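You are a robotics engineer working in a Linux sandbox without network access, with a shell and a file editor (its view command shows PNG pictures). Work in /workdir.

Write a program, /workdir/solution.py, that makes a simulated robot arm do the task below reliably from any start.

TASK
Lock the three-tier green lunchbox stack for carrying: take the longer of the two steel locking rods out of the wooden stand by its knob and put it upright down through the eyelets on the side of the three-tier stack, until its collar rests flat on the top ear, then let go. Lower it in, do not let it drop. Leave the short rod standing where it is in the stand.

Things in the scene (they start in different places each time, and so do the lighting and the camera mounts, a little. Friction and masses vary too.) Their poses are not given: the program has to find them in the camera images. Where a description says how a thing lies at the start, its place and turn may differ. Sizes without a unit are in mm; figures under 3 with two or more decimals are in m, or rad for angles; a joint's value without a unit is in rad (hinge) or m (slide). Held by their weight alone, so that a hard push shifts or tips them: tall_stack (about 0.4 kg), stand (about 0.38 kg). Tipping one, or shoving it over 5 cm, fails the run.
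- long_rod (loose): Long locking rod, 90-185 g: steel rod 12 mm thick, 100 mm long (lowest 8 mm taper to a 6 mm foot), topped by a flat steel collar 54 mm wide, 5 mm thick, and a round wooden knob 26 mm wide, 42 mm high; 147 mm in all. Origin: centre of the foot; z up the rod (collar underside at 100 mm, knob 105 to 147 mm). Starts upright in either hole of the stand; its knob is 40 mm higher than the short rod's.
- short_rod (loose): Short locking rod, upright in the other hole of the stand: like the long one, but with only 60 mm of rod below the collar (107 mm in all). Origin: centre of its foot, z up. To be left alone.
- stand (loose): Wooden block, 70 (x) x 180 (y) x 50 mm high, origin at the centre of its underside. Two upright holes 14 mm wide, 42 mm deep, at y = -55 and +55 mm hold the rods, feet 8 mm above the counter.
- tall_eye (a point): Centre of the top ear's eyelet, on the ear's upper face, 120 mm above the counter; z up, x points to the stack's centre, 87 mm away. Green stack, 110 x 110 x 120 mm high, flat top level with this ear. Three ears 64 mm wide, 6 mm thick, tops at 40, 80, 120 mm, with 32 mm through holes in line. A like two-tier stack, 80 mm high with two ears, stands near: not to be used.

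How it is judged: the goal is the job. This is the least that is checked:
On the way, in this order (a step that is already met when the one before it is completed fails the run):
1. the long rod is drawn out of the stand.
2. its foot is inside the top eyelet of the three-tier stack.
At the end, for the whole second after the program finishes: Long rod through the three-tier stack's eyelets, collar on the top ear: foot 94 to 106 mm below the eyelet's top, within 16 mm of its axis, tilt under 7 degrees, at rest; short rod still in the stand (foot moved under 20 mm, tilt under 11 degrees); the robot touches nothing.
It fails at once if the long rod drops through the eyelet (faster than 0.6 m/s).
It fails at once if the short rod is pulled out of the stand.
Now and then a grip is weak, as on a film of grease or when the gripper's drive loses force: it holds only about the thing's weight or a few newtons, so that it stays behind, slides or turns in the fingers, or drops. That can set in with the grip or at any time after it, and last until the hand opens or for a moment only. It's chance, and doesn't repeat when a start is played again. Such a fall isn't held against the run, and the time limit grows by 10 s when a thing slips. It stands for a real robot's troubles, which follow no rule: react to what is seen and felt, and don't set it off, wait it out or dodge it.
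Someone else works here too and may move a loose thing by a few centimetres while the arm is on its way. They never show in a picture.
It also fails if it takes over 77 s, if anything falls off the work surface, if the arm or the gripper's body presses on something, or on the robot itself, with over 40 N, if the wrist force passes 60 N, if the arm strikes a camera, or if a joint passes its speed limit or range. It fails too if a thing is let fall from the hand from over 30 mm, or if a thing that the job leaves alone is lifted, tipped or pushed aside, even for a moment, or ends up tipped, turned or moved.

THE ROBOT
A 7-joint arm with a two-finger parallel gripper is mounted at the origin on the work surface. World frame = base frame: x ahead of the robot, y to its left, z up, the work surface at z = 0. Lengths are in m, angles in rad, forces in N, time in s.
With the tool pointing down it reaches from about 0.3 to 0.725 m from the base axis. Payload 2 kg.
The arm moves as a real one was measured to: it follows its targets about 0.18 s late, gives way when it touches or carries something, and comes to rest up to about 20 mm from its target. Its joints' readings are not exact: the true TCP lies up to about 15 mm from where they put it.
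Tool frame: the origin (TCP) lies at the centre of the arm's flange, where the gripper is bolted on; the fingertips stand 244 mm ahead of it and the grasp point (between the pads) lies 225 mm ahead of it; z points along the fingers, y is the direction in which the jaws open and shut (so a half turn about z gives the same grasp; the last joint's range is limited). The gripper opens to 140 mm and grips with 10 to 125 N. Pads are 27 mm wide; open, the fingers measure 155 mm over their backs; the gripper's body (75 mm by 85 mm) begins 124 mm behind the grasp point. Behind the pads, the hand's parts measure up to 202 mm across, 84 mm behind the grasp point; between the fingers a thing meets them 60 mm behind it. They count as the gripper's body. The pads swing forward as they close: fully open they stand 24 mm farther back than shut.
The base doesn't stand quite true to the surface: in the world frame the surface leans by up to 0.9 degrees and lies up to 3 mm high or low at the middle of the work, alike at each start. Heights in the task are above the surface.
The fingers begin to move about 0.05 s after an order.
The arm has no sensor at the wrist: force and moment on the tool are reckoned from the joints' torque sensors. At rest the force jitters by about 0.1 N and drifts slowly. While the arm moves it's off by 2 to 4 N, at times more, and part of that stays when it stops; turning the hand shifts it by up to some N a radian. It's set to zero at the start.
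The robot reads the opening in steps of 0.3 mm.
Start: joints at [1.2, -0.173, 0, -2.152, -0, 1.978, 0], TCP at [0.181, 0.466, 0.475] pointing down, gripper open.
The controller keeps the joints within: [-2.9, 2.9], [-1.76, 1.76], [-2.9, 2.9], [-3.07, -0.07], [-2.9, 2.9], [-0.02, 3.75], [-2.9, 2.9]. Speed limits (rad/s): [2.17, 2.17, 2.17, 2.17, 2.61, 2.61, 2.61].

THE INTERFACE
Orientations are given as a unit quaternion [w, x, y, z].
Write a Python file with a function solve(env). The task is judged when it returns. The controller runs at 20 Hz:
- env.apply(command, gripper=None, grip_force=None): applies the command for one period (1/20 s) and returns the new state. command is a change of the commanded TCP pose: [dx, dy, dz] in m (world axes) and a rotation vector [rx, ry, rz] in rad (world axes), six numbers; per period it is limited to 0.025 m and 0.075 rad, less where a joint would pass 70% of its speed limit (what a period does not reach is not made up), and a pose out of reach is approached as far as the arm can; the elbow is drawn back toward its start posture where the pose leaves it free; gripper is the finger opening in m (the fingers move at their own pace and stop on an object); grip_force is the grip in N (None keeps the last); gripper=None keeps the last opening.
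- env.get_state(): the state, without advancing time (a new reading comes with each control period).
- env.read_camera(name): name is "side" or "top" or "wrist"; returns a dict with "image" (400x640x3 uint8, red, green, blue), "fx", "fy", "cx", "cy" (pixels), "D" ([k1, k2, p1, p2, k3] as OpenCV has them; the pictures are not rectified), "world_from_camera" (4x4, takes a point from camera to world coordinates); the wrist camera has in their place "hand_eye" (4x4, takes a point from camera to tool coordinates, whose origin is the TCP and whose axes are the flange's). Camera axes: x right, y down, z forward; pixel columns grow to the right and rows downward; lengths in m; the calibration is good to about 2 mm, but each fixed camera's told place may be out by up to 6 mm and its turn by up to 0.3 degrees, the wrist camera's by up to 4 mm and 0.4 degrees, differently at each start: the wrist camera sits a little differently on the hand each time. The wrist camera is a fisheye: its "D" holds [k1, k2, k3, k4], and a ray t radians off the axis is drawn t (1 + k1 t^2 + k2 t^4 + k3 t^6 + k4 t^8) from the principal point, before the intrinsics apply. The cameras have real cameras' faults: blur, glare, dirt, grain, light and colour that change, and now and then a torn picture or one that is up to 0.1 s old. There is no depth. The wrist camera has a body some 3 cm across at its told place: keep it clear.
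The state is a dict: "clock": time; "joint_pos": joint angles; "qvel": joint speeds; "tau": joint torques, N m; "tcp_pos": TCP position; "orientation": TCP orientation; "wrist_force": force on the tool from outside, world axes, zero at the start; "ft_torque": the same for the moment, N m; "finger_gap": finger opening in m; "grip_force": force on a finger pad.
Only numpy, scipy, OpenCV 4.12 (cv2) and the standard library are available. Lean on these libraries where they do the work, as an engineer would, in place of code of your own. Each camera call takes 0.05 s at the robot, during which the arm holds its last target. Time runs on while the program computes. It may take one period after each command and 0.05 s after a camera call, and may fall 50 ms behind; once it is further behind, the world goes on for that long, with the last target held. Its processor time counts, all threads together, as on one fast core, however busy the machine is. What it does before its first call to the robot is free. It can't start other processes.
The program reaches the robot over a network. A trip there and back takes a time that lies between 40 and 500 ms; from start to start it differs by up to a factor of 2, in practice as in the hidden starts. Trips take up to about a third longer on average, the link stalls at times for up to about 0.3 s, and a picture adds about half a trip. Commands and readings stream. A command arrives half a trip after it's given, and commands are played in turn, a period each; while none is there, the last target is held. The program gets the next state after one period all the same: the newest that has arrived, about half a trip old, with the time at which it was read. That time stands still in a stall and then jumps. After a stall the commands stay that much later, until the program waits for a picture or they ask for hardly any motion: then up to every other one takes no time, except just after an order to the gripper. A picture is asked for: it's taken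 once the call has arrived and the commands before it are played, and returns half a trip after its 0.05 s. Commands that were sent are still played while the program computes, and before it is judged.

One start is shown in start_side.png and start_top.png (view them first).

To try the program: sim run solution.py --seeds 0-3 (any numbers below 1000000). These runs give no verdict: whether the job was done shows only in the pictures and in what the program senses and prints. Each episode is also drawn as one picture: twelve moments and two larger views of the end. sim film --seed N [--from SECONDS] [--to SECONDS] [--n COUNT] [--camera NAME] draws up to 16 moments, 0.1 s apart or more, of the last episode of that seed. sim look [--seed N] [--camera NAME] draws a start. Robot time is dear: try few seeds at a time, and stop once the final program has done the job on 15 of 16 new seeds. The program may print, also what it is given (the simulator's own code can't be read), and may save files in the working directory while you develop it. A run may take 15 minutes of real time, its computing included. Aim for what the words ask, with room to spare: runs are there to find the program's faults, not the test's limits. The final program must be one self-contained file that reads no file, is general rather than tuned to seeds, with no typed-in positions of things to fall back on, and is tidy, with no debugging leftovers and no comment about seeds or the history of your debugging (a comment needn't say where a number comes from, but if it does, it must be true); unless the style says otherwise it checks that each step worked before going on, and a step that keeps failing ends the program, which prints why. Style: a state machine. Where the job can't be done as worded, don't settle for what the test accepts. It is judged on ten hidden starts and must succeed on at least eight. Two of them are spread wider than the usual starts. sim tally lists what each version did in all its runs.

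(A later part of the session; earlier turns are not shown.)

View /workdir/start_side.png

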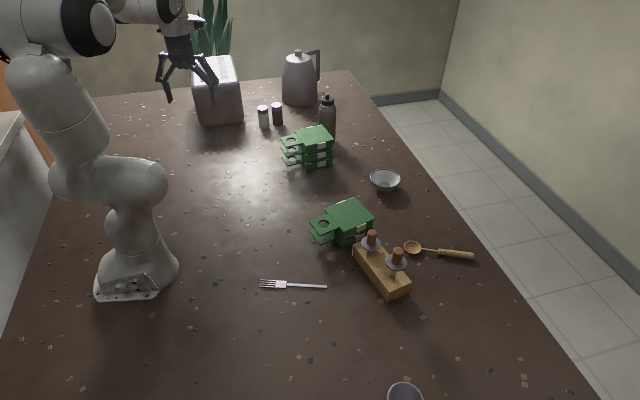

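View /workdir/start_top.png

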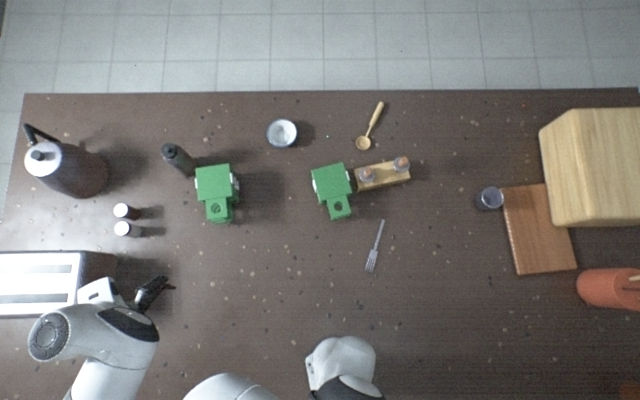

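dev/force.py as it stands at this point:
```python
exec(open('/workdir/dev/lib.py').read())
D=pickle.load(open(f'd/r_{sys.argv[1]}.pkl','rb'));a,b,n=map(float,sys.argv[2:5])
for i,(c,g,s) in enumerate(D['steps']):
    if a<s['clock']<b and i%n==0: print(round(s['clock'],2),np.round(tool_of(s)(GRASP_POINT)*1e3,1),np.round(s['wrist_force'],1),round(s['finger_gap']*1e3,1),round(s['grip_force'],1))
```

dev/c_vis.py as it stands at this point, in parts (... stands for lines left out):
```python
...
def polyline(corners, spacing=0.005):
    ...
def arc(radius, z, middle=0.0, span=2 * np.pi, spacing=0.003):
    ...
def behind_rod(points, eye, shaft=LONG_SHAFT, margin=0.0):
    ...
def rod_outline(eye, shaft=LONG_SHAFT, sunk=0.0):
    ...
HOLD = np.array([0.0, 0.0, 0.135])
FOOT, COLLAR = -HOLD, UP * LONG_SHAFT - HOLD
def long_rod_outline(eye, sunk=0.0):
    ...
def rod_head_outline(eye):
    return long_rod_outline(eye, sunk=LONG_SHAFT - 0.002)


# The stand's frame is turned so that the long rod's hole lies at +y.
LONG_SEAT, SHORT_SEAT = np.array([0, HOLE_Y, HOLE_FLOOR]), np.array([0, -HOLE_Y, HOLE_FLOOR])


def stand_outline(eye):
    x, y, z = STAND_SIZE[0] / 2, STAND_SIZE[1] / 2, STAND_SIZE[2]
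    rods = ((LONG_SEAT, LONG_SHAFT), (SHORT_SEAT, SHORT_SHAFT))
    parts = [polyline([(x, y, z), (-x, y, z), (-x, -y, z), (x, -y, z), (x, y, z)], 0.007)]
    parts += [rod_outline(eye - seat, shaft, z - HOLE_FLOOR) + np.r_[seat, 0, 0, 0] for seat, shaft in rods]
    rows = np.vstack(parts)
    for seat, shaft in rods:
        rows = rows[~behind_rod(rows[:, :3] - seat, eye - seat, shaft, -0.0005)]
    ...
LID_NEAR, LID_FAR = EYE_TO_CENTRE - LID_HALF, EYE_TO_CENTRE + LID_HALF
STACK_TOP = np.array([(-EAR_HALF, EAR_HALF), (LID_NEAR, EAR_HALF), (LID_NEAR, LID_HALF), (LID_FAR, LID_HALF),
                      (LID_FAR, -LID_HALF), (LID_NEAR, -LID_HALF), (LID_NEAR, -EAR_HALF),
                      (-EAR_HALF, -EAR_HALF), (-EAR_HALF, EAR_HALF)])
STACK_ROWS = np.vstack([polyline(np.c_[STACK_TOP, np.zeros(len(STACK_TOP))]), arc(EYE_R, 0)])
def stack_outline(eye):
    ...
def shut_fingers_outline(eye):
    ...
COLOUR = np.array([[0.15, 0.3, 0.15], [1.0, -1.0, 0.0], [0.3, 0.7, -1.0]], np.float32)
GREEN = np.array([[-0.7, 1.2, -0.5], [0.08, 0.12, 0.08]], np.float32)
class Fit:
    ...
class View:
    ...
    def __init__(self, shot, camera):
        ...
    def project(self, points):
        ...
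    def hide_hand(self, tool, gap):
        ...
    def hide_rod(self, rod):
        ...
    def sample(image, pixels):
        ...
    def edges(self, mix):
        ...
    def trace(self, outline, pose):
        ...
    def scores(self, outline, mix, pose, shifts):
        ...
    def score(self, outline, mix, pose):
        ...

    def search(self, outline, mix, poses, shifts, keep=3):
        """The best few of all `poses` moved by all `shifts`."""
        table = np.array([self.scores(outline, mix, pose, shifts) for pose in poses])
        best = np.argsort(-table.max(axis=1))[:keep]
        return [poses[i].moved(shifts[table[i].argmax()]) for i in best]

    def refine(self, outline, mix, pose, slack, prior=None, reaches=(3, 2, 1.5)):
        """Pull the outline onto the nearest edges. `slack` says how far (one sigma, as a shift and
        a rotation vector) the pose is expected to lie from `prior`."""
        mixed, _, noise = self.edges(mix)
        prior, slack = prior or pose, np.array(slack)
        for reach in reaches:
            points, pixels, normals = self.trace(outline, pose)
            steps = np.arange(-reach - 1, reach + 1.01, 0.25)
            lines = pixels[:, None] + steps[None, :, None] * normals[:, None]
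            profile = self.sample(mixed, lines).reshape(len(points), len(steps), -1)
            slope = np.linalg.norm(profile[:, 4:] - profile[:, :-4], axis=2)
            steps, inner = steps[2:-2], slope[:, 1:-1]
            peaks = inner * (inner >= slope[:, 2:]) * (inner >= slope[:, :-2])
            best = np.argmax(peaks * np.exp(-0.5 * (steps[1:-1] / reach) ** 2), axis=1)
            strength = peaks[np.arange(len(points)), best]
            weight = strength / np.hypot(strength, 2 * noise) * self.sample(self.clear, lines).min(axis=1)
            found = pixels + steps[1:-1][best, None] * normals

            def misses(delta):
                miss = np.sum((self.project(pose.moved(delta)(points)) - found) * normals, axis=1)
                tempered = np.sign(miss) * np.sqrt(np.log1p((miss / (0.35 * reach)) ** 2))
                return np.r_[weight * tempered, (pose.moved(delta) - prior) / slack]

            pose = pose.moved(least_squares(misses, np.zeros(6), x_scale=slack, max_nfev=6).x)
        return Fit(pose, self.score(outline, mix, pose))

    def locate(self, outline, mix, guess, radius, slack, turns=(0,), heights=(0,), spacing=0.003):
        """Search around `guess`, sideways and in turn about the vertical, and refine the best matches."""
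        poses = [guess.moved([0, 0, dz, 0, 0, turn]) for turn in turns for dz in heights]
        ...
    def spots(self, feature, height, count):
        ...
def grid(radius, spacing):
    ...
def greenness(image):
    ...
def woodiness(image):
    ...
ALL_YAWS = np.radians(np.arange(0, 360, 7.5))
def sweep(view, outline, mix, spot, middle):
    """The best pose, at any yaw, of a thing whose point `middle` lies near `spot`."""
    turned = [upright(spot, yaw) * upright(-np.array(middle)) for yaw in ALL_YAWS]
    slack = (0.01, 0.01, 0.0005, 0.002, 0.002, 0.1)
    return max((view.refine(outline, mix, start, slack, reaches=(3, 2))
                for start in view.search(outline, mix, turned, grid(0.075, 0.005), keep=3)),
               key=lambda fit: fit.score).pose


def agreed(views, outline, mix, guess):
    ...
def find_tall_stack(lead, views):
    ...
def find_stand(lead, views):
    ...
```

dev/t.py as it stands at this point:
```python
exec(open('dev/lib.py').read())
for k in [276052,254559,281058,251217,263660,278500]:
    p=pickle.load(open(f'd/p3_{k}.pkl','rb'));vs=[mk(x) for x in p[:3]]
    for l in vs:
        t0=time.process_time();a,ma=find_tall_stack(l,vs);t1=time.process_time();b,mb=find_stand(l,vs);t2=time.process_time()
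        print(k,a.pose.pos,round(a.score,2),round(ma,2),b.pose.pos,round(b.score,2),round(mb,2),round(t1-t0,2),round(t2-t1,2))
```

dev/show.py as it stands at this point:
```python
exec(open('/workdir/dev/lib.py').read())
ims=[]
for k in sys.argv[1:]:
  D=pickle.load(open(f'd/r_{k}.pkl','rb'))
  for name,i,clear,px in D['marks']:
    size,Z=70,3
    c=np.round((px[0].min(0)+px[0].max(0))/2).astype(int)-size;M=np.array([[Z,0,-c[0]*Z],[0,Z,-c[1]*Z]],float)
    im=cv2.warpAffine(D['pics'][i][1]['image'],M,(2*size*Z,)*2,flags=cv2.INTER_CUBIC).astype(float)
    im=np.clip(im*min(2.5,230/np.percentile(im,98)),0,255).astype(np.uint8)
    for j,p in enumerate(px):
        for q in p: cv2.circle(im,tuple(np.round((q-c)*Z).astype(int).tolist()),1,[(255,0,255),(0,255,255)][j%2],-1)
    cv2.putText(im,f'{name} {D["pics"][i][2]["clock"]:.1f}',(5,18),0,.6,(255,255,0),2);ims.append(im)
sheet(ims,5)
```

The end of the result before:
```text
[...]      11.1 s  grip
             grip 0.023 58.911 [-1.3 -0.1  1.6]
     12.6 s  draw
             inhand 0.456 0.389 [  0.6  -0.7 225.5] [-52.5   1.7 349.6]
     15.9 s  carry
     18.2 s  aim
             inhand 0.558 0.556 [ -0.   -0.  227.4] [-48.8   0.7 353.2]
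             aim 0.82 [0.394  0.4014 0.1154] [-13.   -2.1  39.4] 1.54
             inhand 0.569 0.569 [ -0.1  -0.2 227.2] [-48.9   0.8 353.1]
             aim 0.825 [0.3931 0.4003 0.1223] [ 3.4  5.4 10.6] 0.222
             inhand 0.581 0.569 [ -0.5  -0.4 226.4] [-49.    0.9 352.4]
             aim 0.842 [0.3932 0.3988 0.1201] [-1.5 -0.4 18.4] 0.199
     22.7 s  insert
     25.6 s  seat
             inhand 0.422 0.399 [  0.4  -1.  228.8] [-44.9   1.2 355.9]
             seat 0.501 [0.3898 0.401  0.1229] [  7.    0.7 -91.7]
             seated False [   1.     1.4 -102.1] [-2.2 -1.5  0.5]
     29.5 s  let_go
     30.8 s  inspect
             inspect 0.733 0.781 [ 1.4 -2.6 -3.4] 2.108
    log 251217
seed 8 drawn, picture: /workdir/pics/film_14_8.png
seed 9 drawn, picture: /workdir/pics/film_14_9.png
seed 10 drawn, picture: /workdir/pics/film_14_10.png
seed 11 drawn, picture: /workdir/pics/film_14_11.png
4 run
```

```bash
cd /workdir; python3 dev/show.py 276052 281058; python3 dev/force.py 276052 9 14 2;python3 dev/force.py 251217 22 31 2
```

View /workdir/d/m.png

View /workdir/pics/film_14_10.png

```text
9.43 [ 562.1 -120.5  147.2] [-0.6  6.1 -1.4] 63.9 0.0
9.53 [ 562.1 -120.5  147.2] [-0.8  6.3 -1.7] 63.9 0.0
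9.63 [ 562.1 -120.5  147.2] [-0.8  6.4 -1.7] 63.9 0.0
9.73 [ 562.1 -120.5  147.2] [-0.7  6.3 -1.8] 63.9 0.0
9.83 [ 562.1 -120.5  147.2] [-0.7  6.4 -1.6] 45.8 0.0
9.93 [ 562.1 -120.4  147.2] [-0.7  6.4 -1.6] 31.8 0.0
10.03 [ 562.2 -120.3  147.3] [-1.9  6.3 -1.5] 26.2 2.8
10.13 [ 562.7 -119.6  147.6] [-2.9  5.5 -0. ] 22.9 58.7
10.23 [ 562.8 -119.6  147.7] [-2.5  5.5 -0.8] 22.9 58.7
10.33 [ 562.8 -119.6  147.7] [-2.1  5.3 -0.9] 22.9 58.7
10.43 [ 562.8 -119.6  147.7] [-2.2  5.3 -0.8] 22.9 58.7
10.53 [ 562.7 -119.6  147.7] [-2.1  5.2 -0.9] 22.9 58.7
10.63 [ 562.7 -119.6  147.7] [-2.   5.3 -0.8] 22.9 58.7
10.73 [ 562.7 -119.6  147.7] [-1.9  5.2 -0.8] 22.9 58.7
10.83 [ 562.7 -119.6  147.7] [-1.7  5.1 -0.8] 22.9 58.7
10.93 [ 562.7 -119.6  147.8] [-1.7  5.  -0.9] 22.9 58.7
11.03 [ 562.7 -119.6  147.8] [-1.7  5.1 -0.7] 22.9 58.7
11.13 [ 562.7 -119.6  147.8] [-1.7  5.2 -1.1] 22.9 58.7
11.23 [ 562.7 -119.7  147.8] [-1.7  5.4 -1.6] 22.9 58.7
11.33 [ 562.3 -119.7  148.1] [-1.3  5.1 -2.7] 22.9 58.6
11.43 [ 562.  -119.6  149.7] [-1.7  6.6 -4.1] 22.9 58.5
11.53 [ 562.2 -119.8  153.3] [-1.1  3.7 -5.1] 22.9 58.6
11.63 [ 562.4 -120.2  158.4] [-0.1  6.1 -3.8] 22.9 58.6
11.73 [ 562.5 -120.4  164.4] [-0.6  5.2 -2.6] 22.9 58.6
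11.83 [ 562.5 -120.6  170.9] [-1.7  4.8 -3.4] 22.9 58.6
11.93 [ 562.5 -120.6  177.1] [ 0.   3.8 -3.1] 22.9 58.6
12.03 [ 562.5 -120.5  183. ] [-0.5  5.5 -3.7] 22.9 58.6
12.13 [ 562.5 -120.5  188. ] [-1.   4.8 -3.2] 22.9 58.6
12.23 [ 562.4 -120.5  192. ] [-0.2  5.9 -3.2] 22.9 58.6
12.33 [ 562.3 -120.5  194.8] [-0.8  5.3 -2.5] 22.9 58.6
12.43 [ 562.1 -120.5  196.3] [-1.5  5.3 -3.1] 22.9 58.6
12.53 [ 561.8 -120.5  198.9] [-0.4  5.6 -4.8] 22.9 58.6
12.63 [ 561.7 -120.6  205.8] [-1.5  6.  -3.8] 22.9 58.5
12.73 [ 562.1 -120.6  218.4] [ 0.9  5.5 -4.5] 22.9 58.5
12.83 [ 562.5 -120.7  235.6] [-1.2  4.9 -5.3] 22.9 58.5
12.93 [ 562.6 -120.8  254.9] [ 0.3  5.9 -3. ] 22.9 58.6
13.03 [ 562.4 -120.8  273.7] [-0.4  5.9 -3.8] 22.9 58.6
13.13 [ 562.1 -120.8  289.7] [-0.6  5.9 -3. ] 22.9 58.6
13.23 [ 561.9 -120.9  300.8] [-1.   4.3 -2.5] 22.9 58.6
22.02 [394.8 402.7 270.4] [-0.9 -0.2 -1. ] 23.2 58.8
22.98 [392.  398.6 275. ] [-0.1 -0.7 -1.1] 23.2 58.8
23.07 [392.  398.6 275. ] [-0.2 -0.8 -1.1] 23.2 58.8
23.18 [392.  398.6 275. ] [-0.1 -0.8 -1.2] 23.2 58.8
23.27 [392.  398.6 275. ] [-0.2 -0.9 -1.2] 23.2 58.8
23.38 [392.  398.6 275. ] [-0.2 -0.7 -1.3] 23.2 58.8
23.48 [391.9 398.4 274.7] [-0.1 -0.5 -0.7] 23.2 58.8
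23.57 [391.8 398.  273.6] [-1.  -0.2 -1. ] 23.2 58.8
23.67 [392.1 398.  271.8] [-1.3  0.2 -0.1] 23.2 58.8
23.77 [392.4 397.9 268.9] [-2.1 -1.5 -1.8] 23.2 58.8
23.87 [392.5 397.9 266.3] [-1.5 -0.9 -0.5] 23.2 58.8
23.97 [392.7 397.9 263.6] [-0.3 -1.1 -1.4] 23.2 58.8
24.07 [392.8 397.9 260.9] [-1.1 -1.2 -1.3] 23.2 58.8
24.17 [393.  397.9 258.8] [-0.9 -0.3 -0.3] 23.2 58.8
24.27 [393.1 397.9 256.2] [-1.2 -0.6 -0.6] 23.2 58.8
24.38 [393.2 397.9 253.8] [-1.4 -0.6  0. ] 23.2 58.8
24.48 [393.3 397.9 251.4] [-1.7 -0.7 -0.1] 23.2 58.8
24.57 [393.4 397.9 249. ] [-1.  -1.4 -1.2] 23.2 58.8
24.68 [393.6 397.9 246.5] [-2.4 -0.9  0. ] 23.2 58.8
24.77 [393.7 397.9 243.5] [-2.1 -1.4 -0.8] 23.2 58.8
24.88 [393.8 397.9 239.2] [-1.  -0.8 -1.9] 23.2 58.8
24.98 [393.8 397.9 234.2] [-1.6 -0.4  0.3] 23.2 58.8
25.07 [393.8 397.9 228.9] [-0.6 -0.6 -0. ] 23.2 58.8
25.18 [393.8 397.9 223.7] [-0.3 -3.  -1. ] 23.2 58.8
25.27 [393.8 397.9 218.7] [-0.6 -2.6 -0.7] 23.2 58.8
25.38 [393.8 397.9 213.8] [-2.1 -1.1 -1. ] 23.2 58.8
25.48 [393.8 397.8 208.9] [-0.8 -0.6 -0.8] 23.2 58.8
25.57 [393.8 397.8 204.1] [-0.7 -1.  -0.6] 23.2 58.8
25.68 [393.8 397.8 199.2] [-0.4 -0.5  0.4] 23.2 58.8
25.77 [393.8 397.8 194.3] [-0.7 -0.2 -0.6] 23.2 58.8
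25.87 [393.7 397.8 189.8] [-0.5 -1.5  0.1] 23.2 58.8
25.98 [393.7 397.8 184.5] [-1.5 -1.8 -0.6] 23.2 58.8
26.07 [393.7 397.8 179.6] [-1.3 -0.6 -0.9] 23.2 58.8
27.01 [393.5 398.1 169.6] [-1.1 -1.3 -1.5] 23.2 58.8
27.11 [393.5 398.1 169.6] [-1.2 -1.3 -1.4] 23.2 58.8
27.21 [393.5 398.1 169.6] [-1.2 -1.4 -1.4] 23.2 58.8
27.31 [393.5 398.1 169.6] [-1.1 -1.4 -1.4] 23.2 58.8
27.41 [393.5 398.1 169.6] [-1.1 -1.4 -1.3] 23.2 58.8
27.51 [393.5 398.1 169.6] [-1.1 -1.5 -1.5] 23.2 58.8
27.61 [393.4 398.1 169.6] [-1.3 -2.1 -1.7] 23.2 58.8
27.71 [393.3 398.2 169.5] [-0.7 -2.2 -1.5] 23.2 58.8
27.8 [393.2 398.2 169.1] [-1.4 -1.8 -0.8] 23.2 58.8
27.91 [393.  398.1 168.3] [-1.2 -0.8 -1.1] 23.2 58.8
28.01 [392.9 398.1 167.4] [-1.5 -0.7 -0.4] 23.2 58.8
28.11 [392.8 398.2 166.5] [-0.8 -0.3 -0. ] 23.2 58.8
28.2 [392.7 398.2 165.6] [-1.9 -0.6 -0.2] 23.2 58.8
28.31 [392.6 398.2 164.7] [-1.5 -0.7  1.2] 23.2 58.8
28.4 [392.6 398.3 164. ] [-2.2 -0.4  0.2] 23.2 58.8
28.51 [392.8 398.3 163.2] [-3.   1.  -0.3] 23.2 58.8
28.61 [392.9 398.3 162.3] [-2.4  0.  -0.4] 23.2 58.8
28.71 [392.9 398.2 161.3] [-1.1 -0.3 -1. ] 23.2 58.8
28.81 [393.  398.  160.3] [-0.9 -1.2 -0.1] 23.2 58.8
28.91 [393.  397.9 159.3] [-1.1 -1.6  0.7] 23.2 58.8
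29.01 [393.  397.8 158.3] [-1.8 -2.1  0.4] 23.2 58.8
29.11 [393.  397.7 157.3] [-1.2 -1.4 -0.4] 23.2 58.8
29.21 [393.1 397.6 156.6] [-2.5 -1.1 -0.2] 23.2 58.8
29.31 [393.2 397.7 156.3] [-2.3 -1.2  0. ] 23.2 58.8
29.41 [393.2 397.7 156.3] [-2.3 -1.5  0.2] 23.2 58.8
29.51 [393.3 397.8 156.4] [-2.3 -1.6  0.6] 23.2 58.8
29.61 [393.3 397.8 156.4] [-2.3 -1.6  0.5] 23.2 58.8
29.71 [393.3 397.8 156.4] [-2.3 -1.7  0.6] 23.2 58.8
29.8 [393.3 397.8 156.4] [-2.2 -1.6  0.5] 23.2 58.8
29.91 [393.3 397.8 156.4] [-2.2 -1.6  0.5] 23.2 58.8
30.01 [393.3 397.8 156.4] [-2.5 -1.4  1.1] 26.8 0.0
30.11 [393.9 398.4 157.2] [-2.1 -1.1  0.8] 37.7 0.0
30.2 [394.3 398.8 157.8] [-2.7 -1.3 -0.1] 47.4 0.0
30.31 [394.6 399.1 158.2] [-2.2 -1.5  0.1] 59.4 0.0
30.41 [394.6 399.1 158.2] [-2.  -1.4  0.4] 63.9 0.0
30.51 [394.6 399.1 158.2] [-2.  -1.4  0.2] 63.9 0.0
30.61 [394.6 399.1 158.2] [-1.8 -1.3  0.3] 63.9 0.0
30.7 [395.  399.5 158.8] [-1.5 -0.6 -1.3] 63.9 0.0
30.81 [395.3 400.  162.2] [-0.8 -0.9  0.2] 63.9 0.0
30.91 [395.2 400.5 170.5] [-0.7 -1.9 -0.3] 63.9 0.0
```

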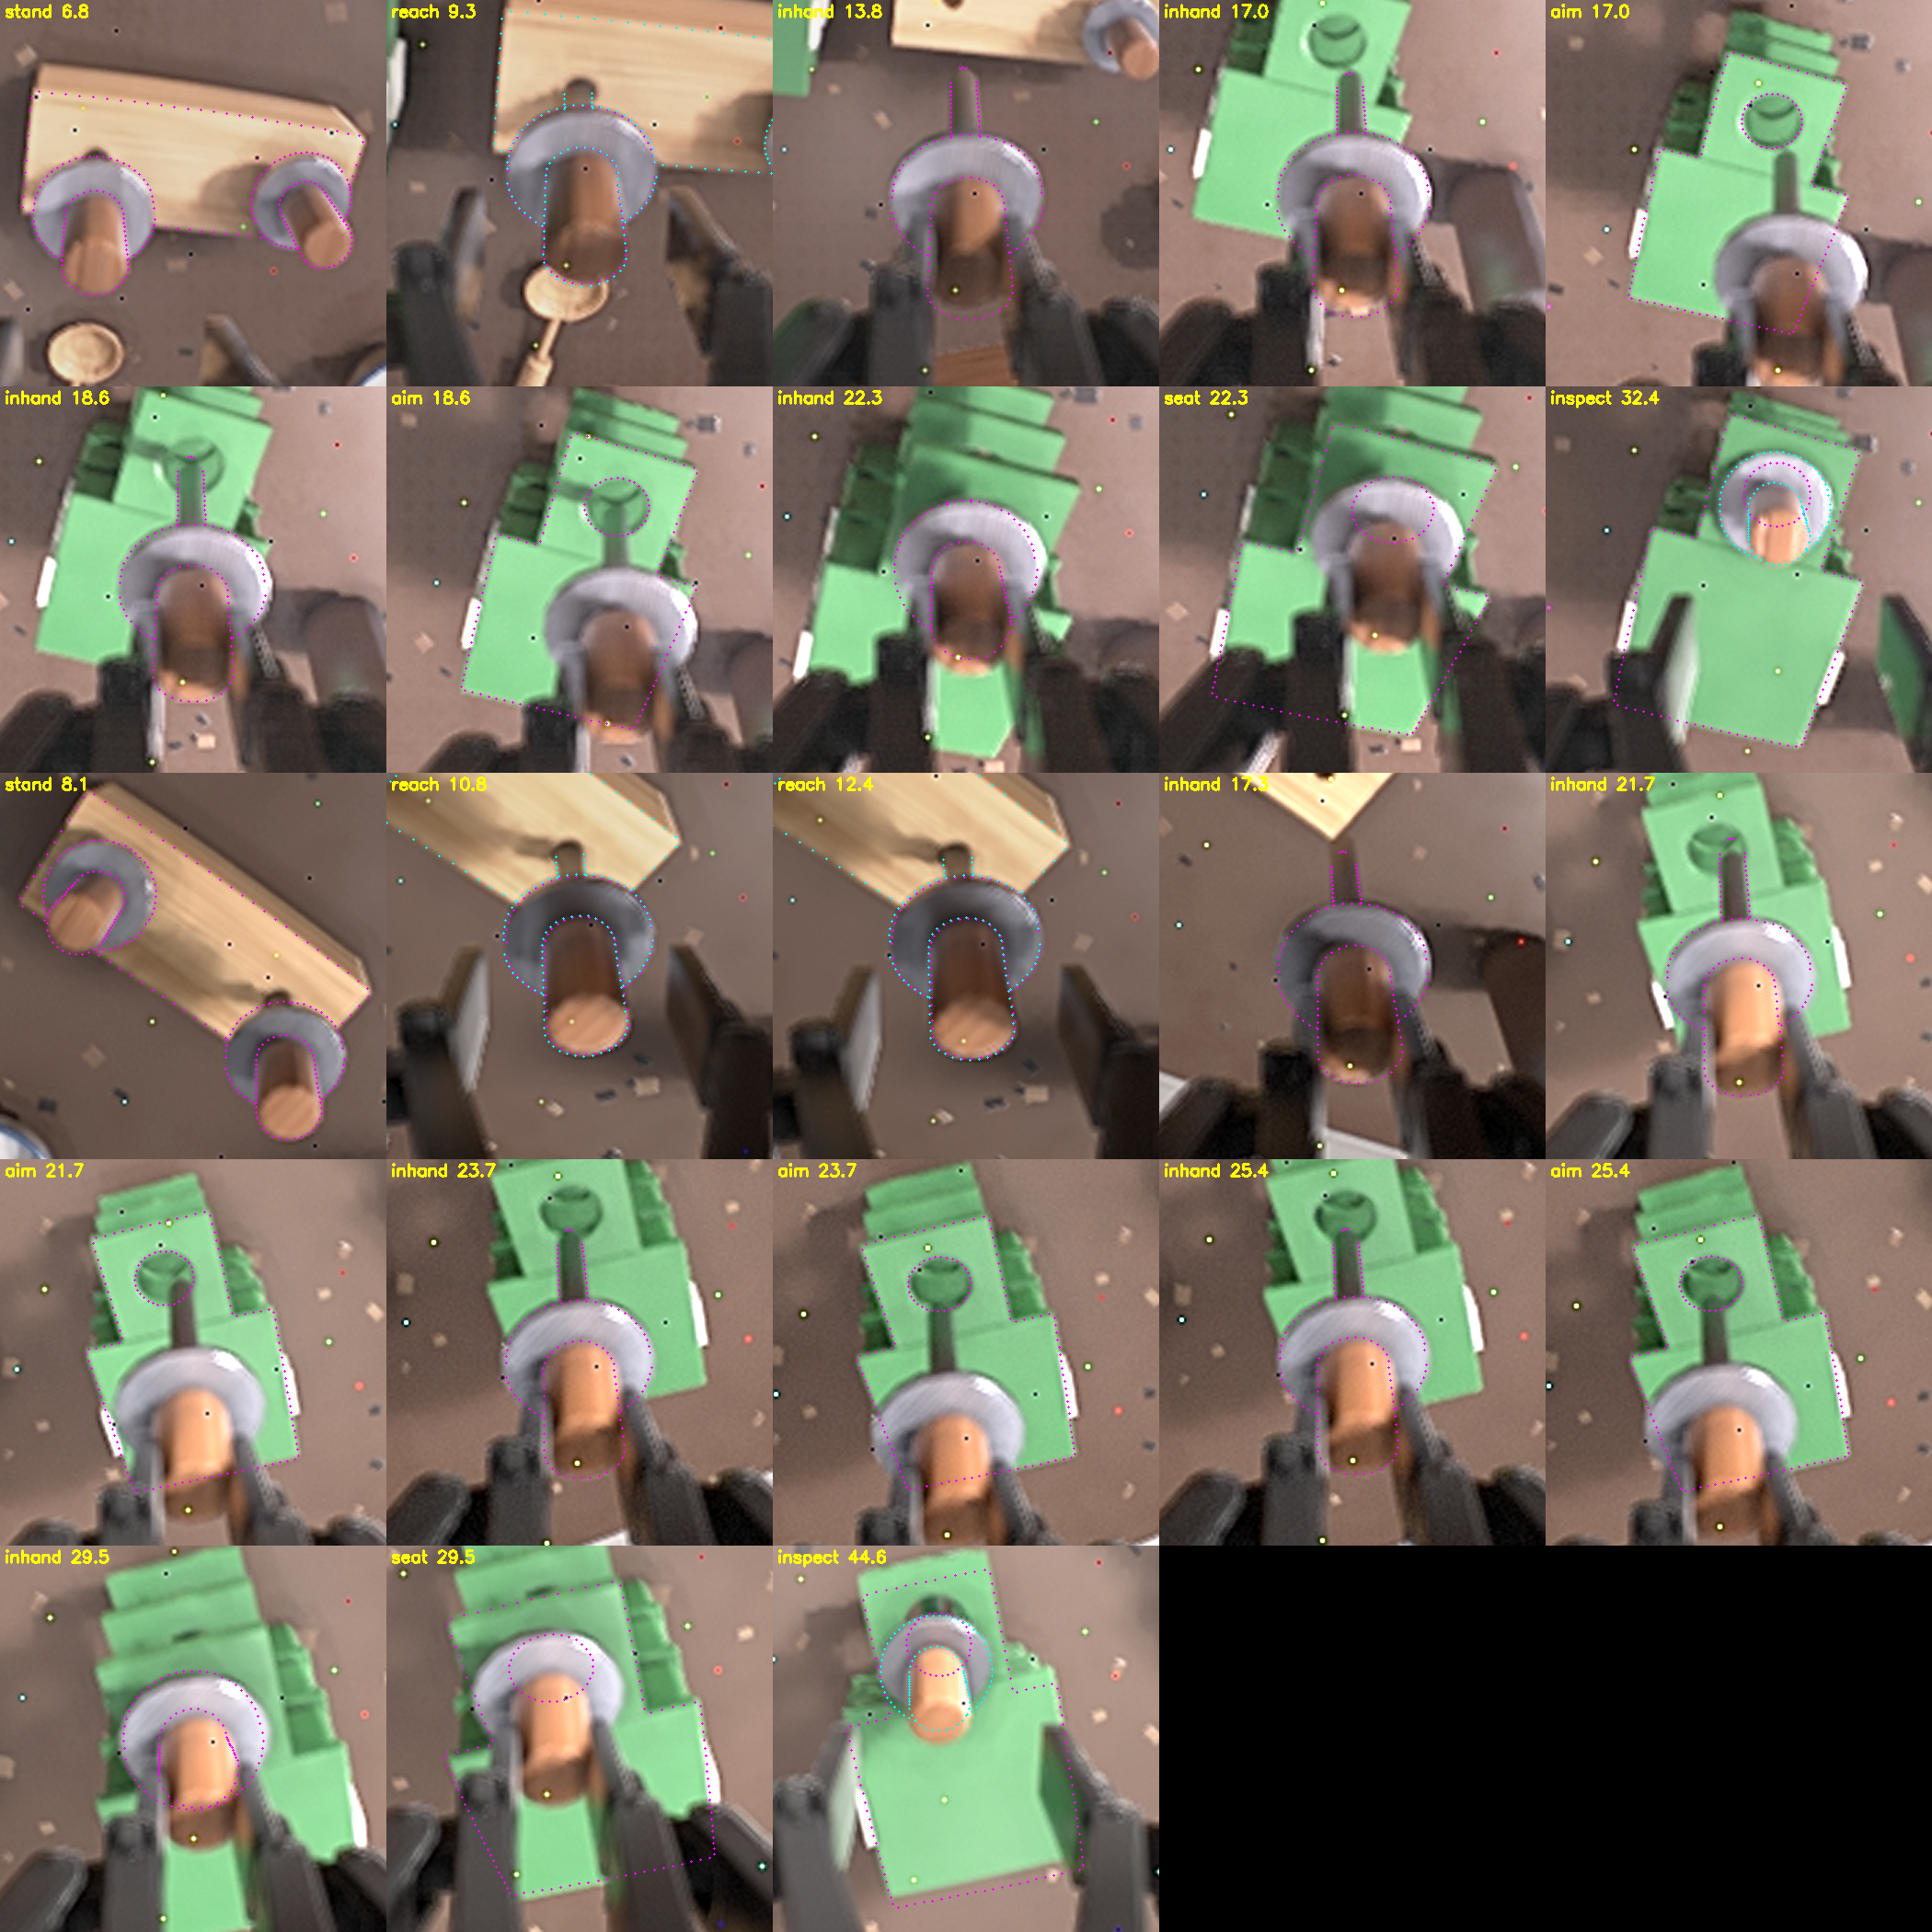

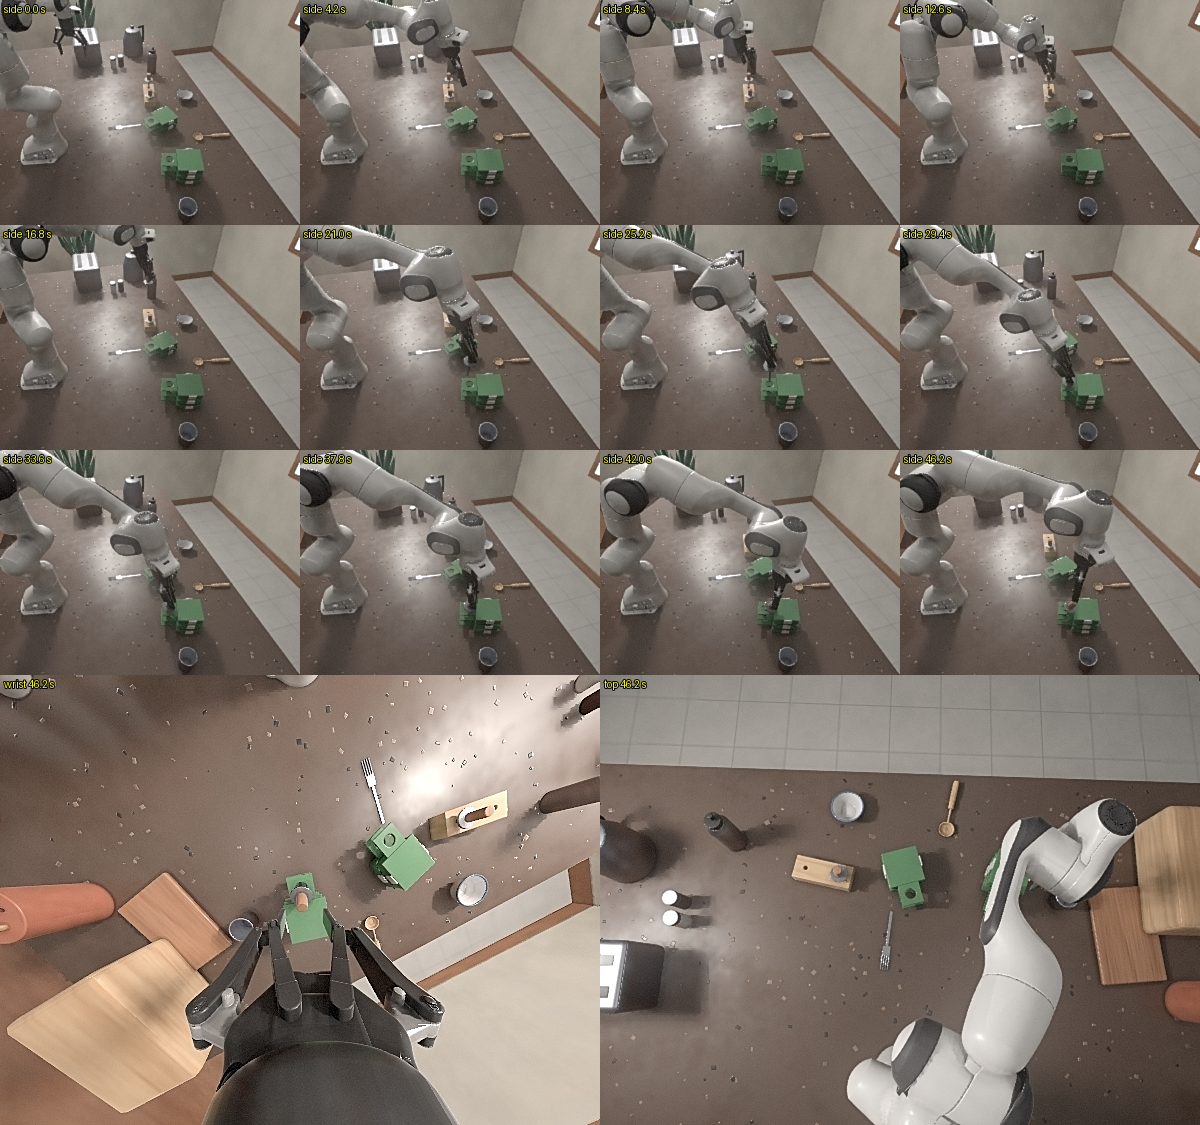

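```bash
cd /workdir; python3 - <<'E'
s=open('dev/c_vis.py').read()
s=s.replace('''a rotation vector) the pose is expected to lie from `prior`."""''','''a rotation vector in the thing's own axes) the pose is expected to lie from where it starts."""''')
s=s.replace("slack, prior=None, reaches","slack, reaches").replace("prior, slack = prior or pose, np.array(slack)","start, slack = pose, np.array(slack)")
s=s.replace("return np.r_[weight * tempered, (pose.moved(delta) - prior) / slack]","""drift = (pose.moved(delta) - start).reshape(2, 3) @ start.rot.as_matrix()
                return np.r_[weight * tempered, drift.ravel() / slack]""")
s=s.replace("np.zeros(6), x_scale=slack, max_nfev=6","np.zeros(6), method=\"lm\", max_nfev=35")
s=s.replace('''    return long_rod_outline(eye, sunk=LONG_SHAFT - 0.002)
''','''    return long_rod_outline(eye, sunk=LONG_SHAFT - 0.002)


def shaft_outline(eye, low, high):
    """The two sides of the shaft between two heights over the foot, or of its prolongation."""
    side = unit(np.cross(UP, eye)) * SHAFT_R
    return np.vstack([polyline([way * side + FOOT + UP * low, way * side + FOOT + UP * high], 0.002)
                      for way in (1, -1)])


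def foot_outline(eye):
    side = unit(np.cross(UP, eye))
    tapers = [polyline([way * side * FOOT_R, way * side * SHAFT_R + UP * TAPER], 0.002) for way in (1, -1)]
    return np.vstack(tapers + [arc(FOOT_R, 0, bearing(eye), 2.0, 0.001)]) + np.r_[FOOT, 0, 0, 0]
''')
s+='''def swung(rod, axis, angle, pivot):
    """The rod turned by `angle` about one of its own axes through its point `pivot`."""
    return rod * Pose(pivot, Rotation.from_euler(axis, angle)) * upright(-pivot)


def find_head(view, rod):
    """The held rod's collar and knob, and whether they have slipped from the pose `rod`."""
    kept = view.refine(rod_head_outline, COLOUR, rod, (4e-4, 0.002, 4e-4, 1e-3, 1e-3, 1e-3), reaches=(2, 1.5))
    poses = [swung(rod, "y", angle, np.zeros(3)) for angle in np.radians(np.arange(-20, 21, 4))]
    shifts = rod.rot.apply([(x, 0, z) for x in np.arange(-0.004, 0.005, 0.002) for z in np.arange(-0.028, 0.012, 0.002)])
    moved = max((view.refine(rod_head_outline, COLOUR, start, (0.001, 0.002, 0.002, 1e-3, 0.02, 1e-3), reaches=(2, 1.5))
                 for start in view.search(rod_head_outline, COLOUR, poses, shifts, keep=2)), key=lambda fit: fit.score)
    DBG('head', kept.score, moved.score, rod.inv()(moved.pose.pos) * 1e3)
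    return (moved, True) if moved.score > kept.score + 0.2 else (kept, False)


def find_foot(view, rod, span):
    """Swing the held rod about its collar, by up to `span`, until its shaft ends where the seen one does."""
    def side_score(pose, low, high):
        return view.score(lambda eye: shaft_outline(eye, low, high), COLOUR, pose)

    rod = max((swung(rod, "x", angle, COLLAR) for angle in np.radians(np.arange(-3, 3.1, 0.25))),
              key=lambda pose: side_score(pose, 0.012, 0.05))
    fits = []
    for angle in np.arange(-span, span, np.radians(0.5)):
        pose = swung(rod, "y", angle, COLLAR)
        end = view.score(foot_outline, COLOUR, pose) + side_score(pose, 0.008, 0.03) - side_score(pose, -0.025, -0.005)
        fits.append(Fit(pose, end / 2))
    DBG('foot', np.round([f.score * 10 for f in fits]).astype(int))
    return max(fits, key=lambda fit: fit.score)


'''
open('dev/c_vis.py','w').write(s)
E
cat > dev/t.py <<'E'
exec(open('dev/lib.py').read())
DBG=lambda *a,**k:print('    ',*[np.round(x,2) if not isinstance(x,str) else x for x in a])
ims=[]
for k,sh,miss in [(276052,0,(-.4,-1.3,3.8)),(254559,.0016,(-1.1,-.1,2.2)),(281058,-.0029,(-1.3,-1,2.2)),(251217,.0013,(-1.1,-.5,1.2))]:
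    D=pickle.load(open(f'd/r_{k}.pkl','rb'));print(k)
    ih=Pose(GRASP_POINT+np.array(miss)/1e3*[1,0,1],hand_at([0,0,0],0,np.radians(20)).rot.inv())
    for name,i,_,_ in D['marks']:
        if name!='inhand':continue
        n,c,s,_=D['pics'][i];T=tool_of(s);v=View(c,T*from_matrix(c['hand_eye']).moved([0,sh,0]));v.hide_hand(T,s['finger_gap'])
        t0=time.process_time();h,sl=find_head(v,T*ih);f=find_foot(v,h.pose,np.radians(7))
        print(sl,np.round(T.inv()(h.pose.pos)*1e3,1),np.round(T.inv()(f.pose(FOOT))*1e3,1),round(f.score,2),round(time.process_time()-t0,2))
        ims.append(crop(v,[(long_rod_outline,f.pose)],50,4,1))
sheet(ims,5)
E
python3 dev/t.py
```

View /workdir/d/m.png

```text
276052
     head 0.62 0.65 [4.88 0.13 4.  ]
     foot [ 0  0  0  0  0  1  1  2  2  3  3  3  4  5  6  8  9 10 10 10 10  9  9  8  7  7  6  5]
False [  0.7  -0.3 228.5] [-49.5  -2.9 353.8] 1.0 0.19
     head 0.53 0.58 [ 3.08 -0.66 -8.25]
     foot [ 0  0  0  0  1  1  2  3  4  5  6  8  9 10 10  9  8  8  7  6  5  5  4  4  3  2  1  1]
False [ -0.2  -0.2 228.8] [-46.3  -2.  355.6] 0.98 0.15
     head 0.58 0.63 [ 3.53 -0.95 -8.22]
     foot [0 0 0 0 1 1 2 3 3 4 5 5 6 6 5 5 6 6 6 6 5 5 4 4 3 3 2 2]
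False [ -0.   -0.2 228.7] [-48.6   0.2 354.6] 0.61 0.15
     head 0.65 0.68 [ 5.   -0.34 -4.43]
     foot [ 1  1  1  2  2  2  2  2  2  1  1  0 -1 -1 -2 -2 -2 -3 -2 -2 -2 -1 -1  0  0  1  2  2]
False [  0.3  -0.1 228.7] [-39.1   5.1 357.6] 0.23 0.16
254559
     head 0.62 0.63 [ 4.24 -0.94 -0.95]
     foot [ 2  2  1  1  1  0  0  0  0 -1 -1 -1  0  0  0  1  1  2  3  4  5  6  6  6  6  6  5  5]
False [ -0.5   0.8 227.1] [-53.1   2.1 351.4] 0.64 0.15
     head 0.56 0.59 [ 3.88 -0.43  0.86]
     foot [ 0  0  0  1  1  1  1  1  1  2  2  3  4  5  6  7  8  9 10 10 10 10  9  9  8  7  6  5]
False [ -1.2   0.4 227.1] [-52.2   2.5 352. ] 0.99 0.16
     head 0.6 0.65 [ 4.19 -0.41  2.53]
     foot [1 2 2 2 2 3 3 4 4 4 4 4 4 3 3 3 3 3 3 4 4 5 5 5 5 5 4 4]
False [ -0.5  -0.3 227. ] [-54.    2.7 350.9] 0.54 0.15
     head 0.64 0.67 [ 4.47 -0.4   1.93]
     foot [-1 -1 -1 -1  0  0  1  1  2  2  2  2  1  1  1  1  1  1  1  1  1  0  0  0 -1 -1 -1 -1]
False [ -0.3  -0.2 227. ] [-42.3  -5.4 355.2] 0.19 0.15
281058
     head 0.59 0.64 [ 4.77 -0.02 -3.89]
     foot [1 1 1 1 1 1 1 1 2 2 3 3 3 4 4 5 5 5 6 6 6 6 5 5 5 4 3 3]
False [ -1.2  -0.3 227.2] [-52.2   3.2 352.1] 0.56 0.16
     head 0.69 0.74 [ 3.67 -0.64 -4.61]
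     foot [0 0 0 0 0 0 0 0 0 1 1 2 2 3 4 5 5 6 6 6 7 6 6 6 5 5 5 5]
False [ -1.7   0.6 227.2] [-52.7   2.3 352.1] 0.66 0.15
     head 0.6 0.63 [ 3.9  -0.15 -4.25]
     foot [1 1 1 1 1 1 1 1 1 1 1 2 2 3 4 4 5 6 6 7 7 7 7 6 6 5 5 4]
False [ -1.3   0.3 227.1] [-53.1   2.9 351.7] 0.72 0.18
     head 0.61 0.64 [ 3.87 -0.35 -1.89]
     foot [1 1 1 1 1 1 1 2 2 3 3 4 4 4 5 5 5 5 6 6 7 7 7 7 6 6 6 5]
False [ -1.4   0.4 227.1] [-54.    2.6 351.3] 0.7 0.16
     head 0.73 0.81 [ 4.82 -0.11 -6.94]
     foot [1 1 1 1 0 0 1 1 1 1 1 1 1 1 1 1 1 1 1 1 2 2 2 2 2 2 2 1]
False [ -1.1   0.1 227.2] [-55.3   4.4 350.6] 0.21 0.15
251217
     head 0.52 0.64 [ 4.79 -0.44  1.62]
     foot [ 0  0  0  0  0  0  0  0  0  1  1  2  2  3  3  3  3  3  3  3  3  3  2  2  1  1  0 -1]
False [ -0.5  -0.2 225.9] [-47.4   3.2 352.4] 0.32 0.16
     head 0.43 0.45 [-4.52 -0.04  5.  ]
     foot [-1  0  0  0  1  2  2  2  3  3  3  4  4  4  5  5  6  6  6  6  5  4  4  3  3  3  2  3]
False [ -0.8   0.1 226.1] [-50.3   0.6 351.7] 0.61 0.16
     head 0.44 0.48 [ 1.42  0.52 -0.97]
     foot [-2 -1 -1  0  1  2  3  4  5  6  6  6  7  7  7  7  7  7  8  7  7  6  5  5  5  4  4  4]
False [ -0.8  -0.  226.1] [-50.3   0.8 351.7] 0.75 0.16
     head 0.46 0.5 [ 2.95  0.07 -2.64]
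     foot [1 1 2 3 4 4 5 5 5 5 5 5 5 7 8 9 9 9 9 8 8 7 7 6 5 4 3 3]
False [ -1.1  -0.  226. ] [-49.7   0.4 352. ] 0.94 0.15
     head 0.6 0.62 [ 4.61  0.65 -3.53]
     foot [1 1 1 1 0 0 0 1 1 1 2 2 2 2 2 2 1 1 1 0 0 0 0 0 1 1 1 1]
False [ -0.3  -0.3 226.2] [-45.6   3.6 353.3] 0.21 0.15
```

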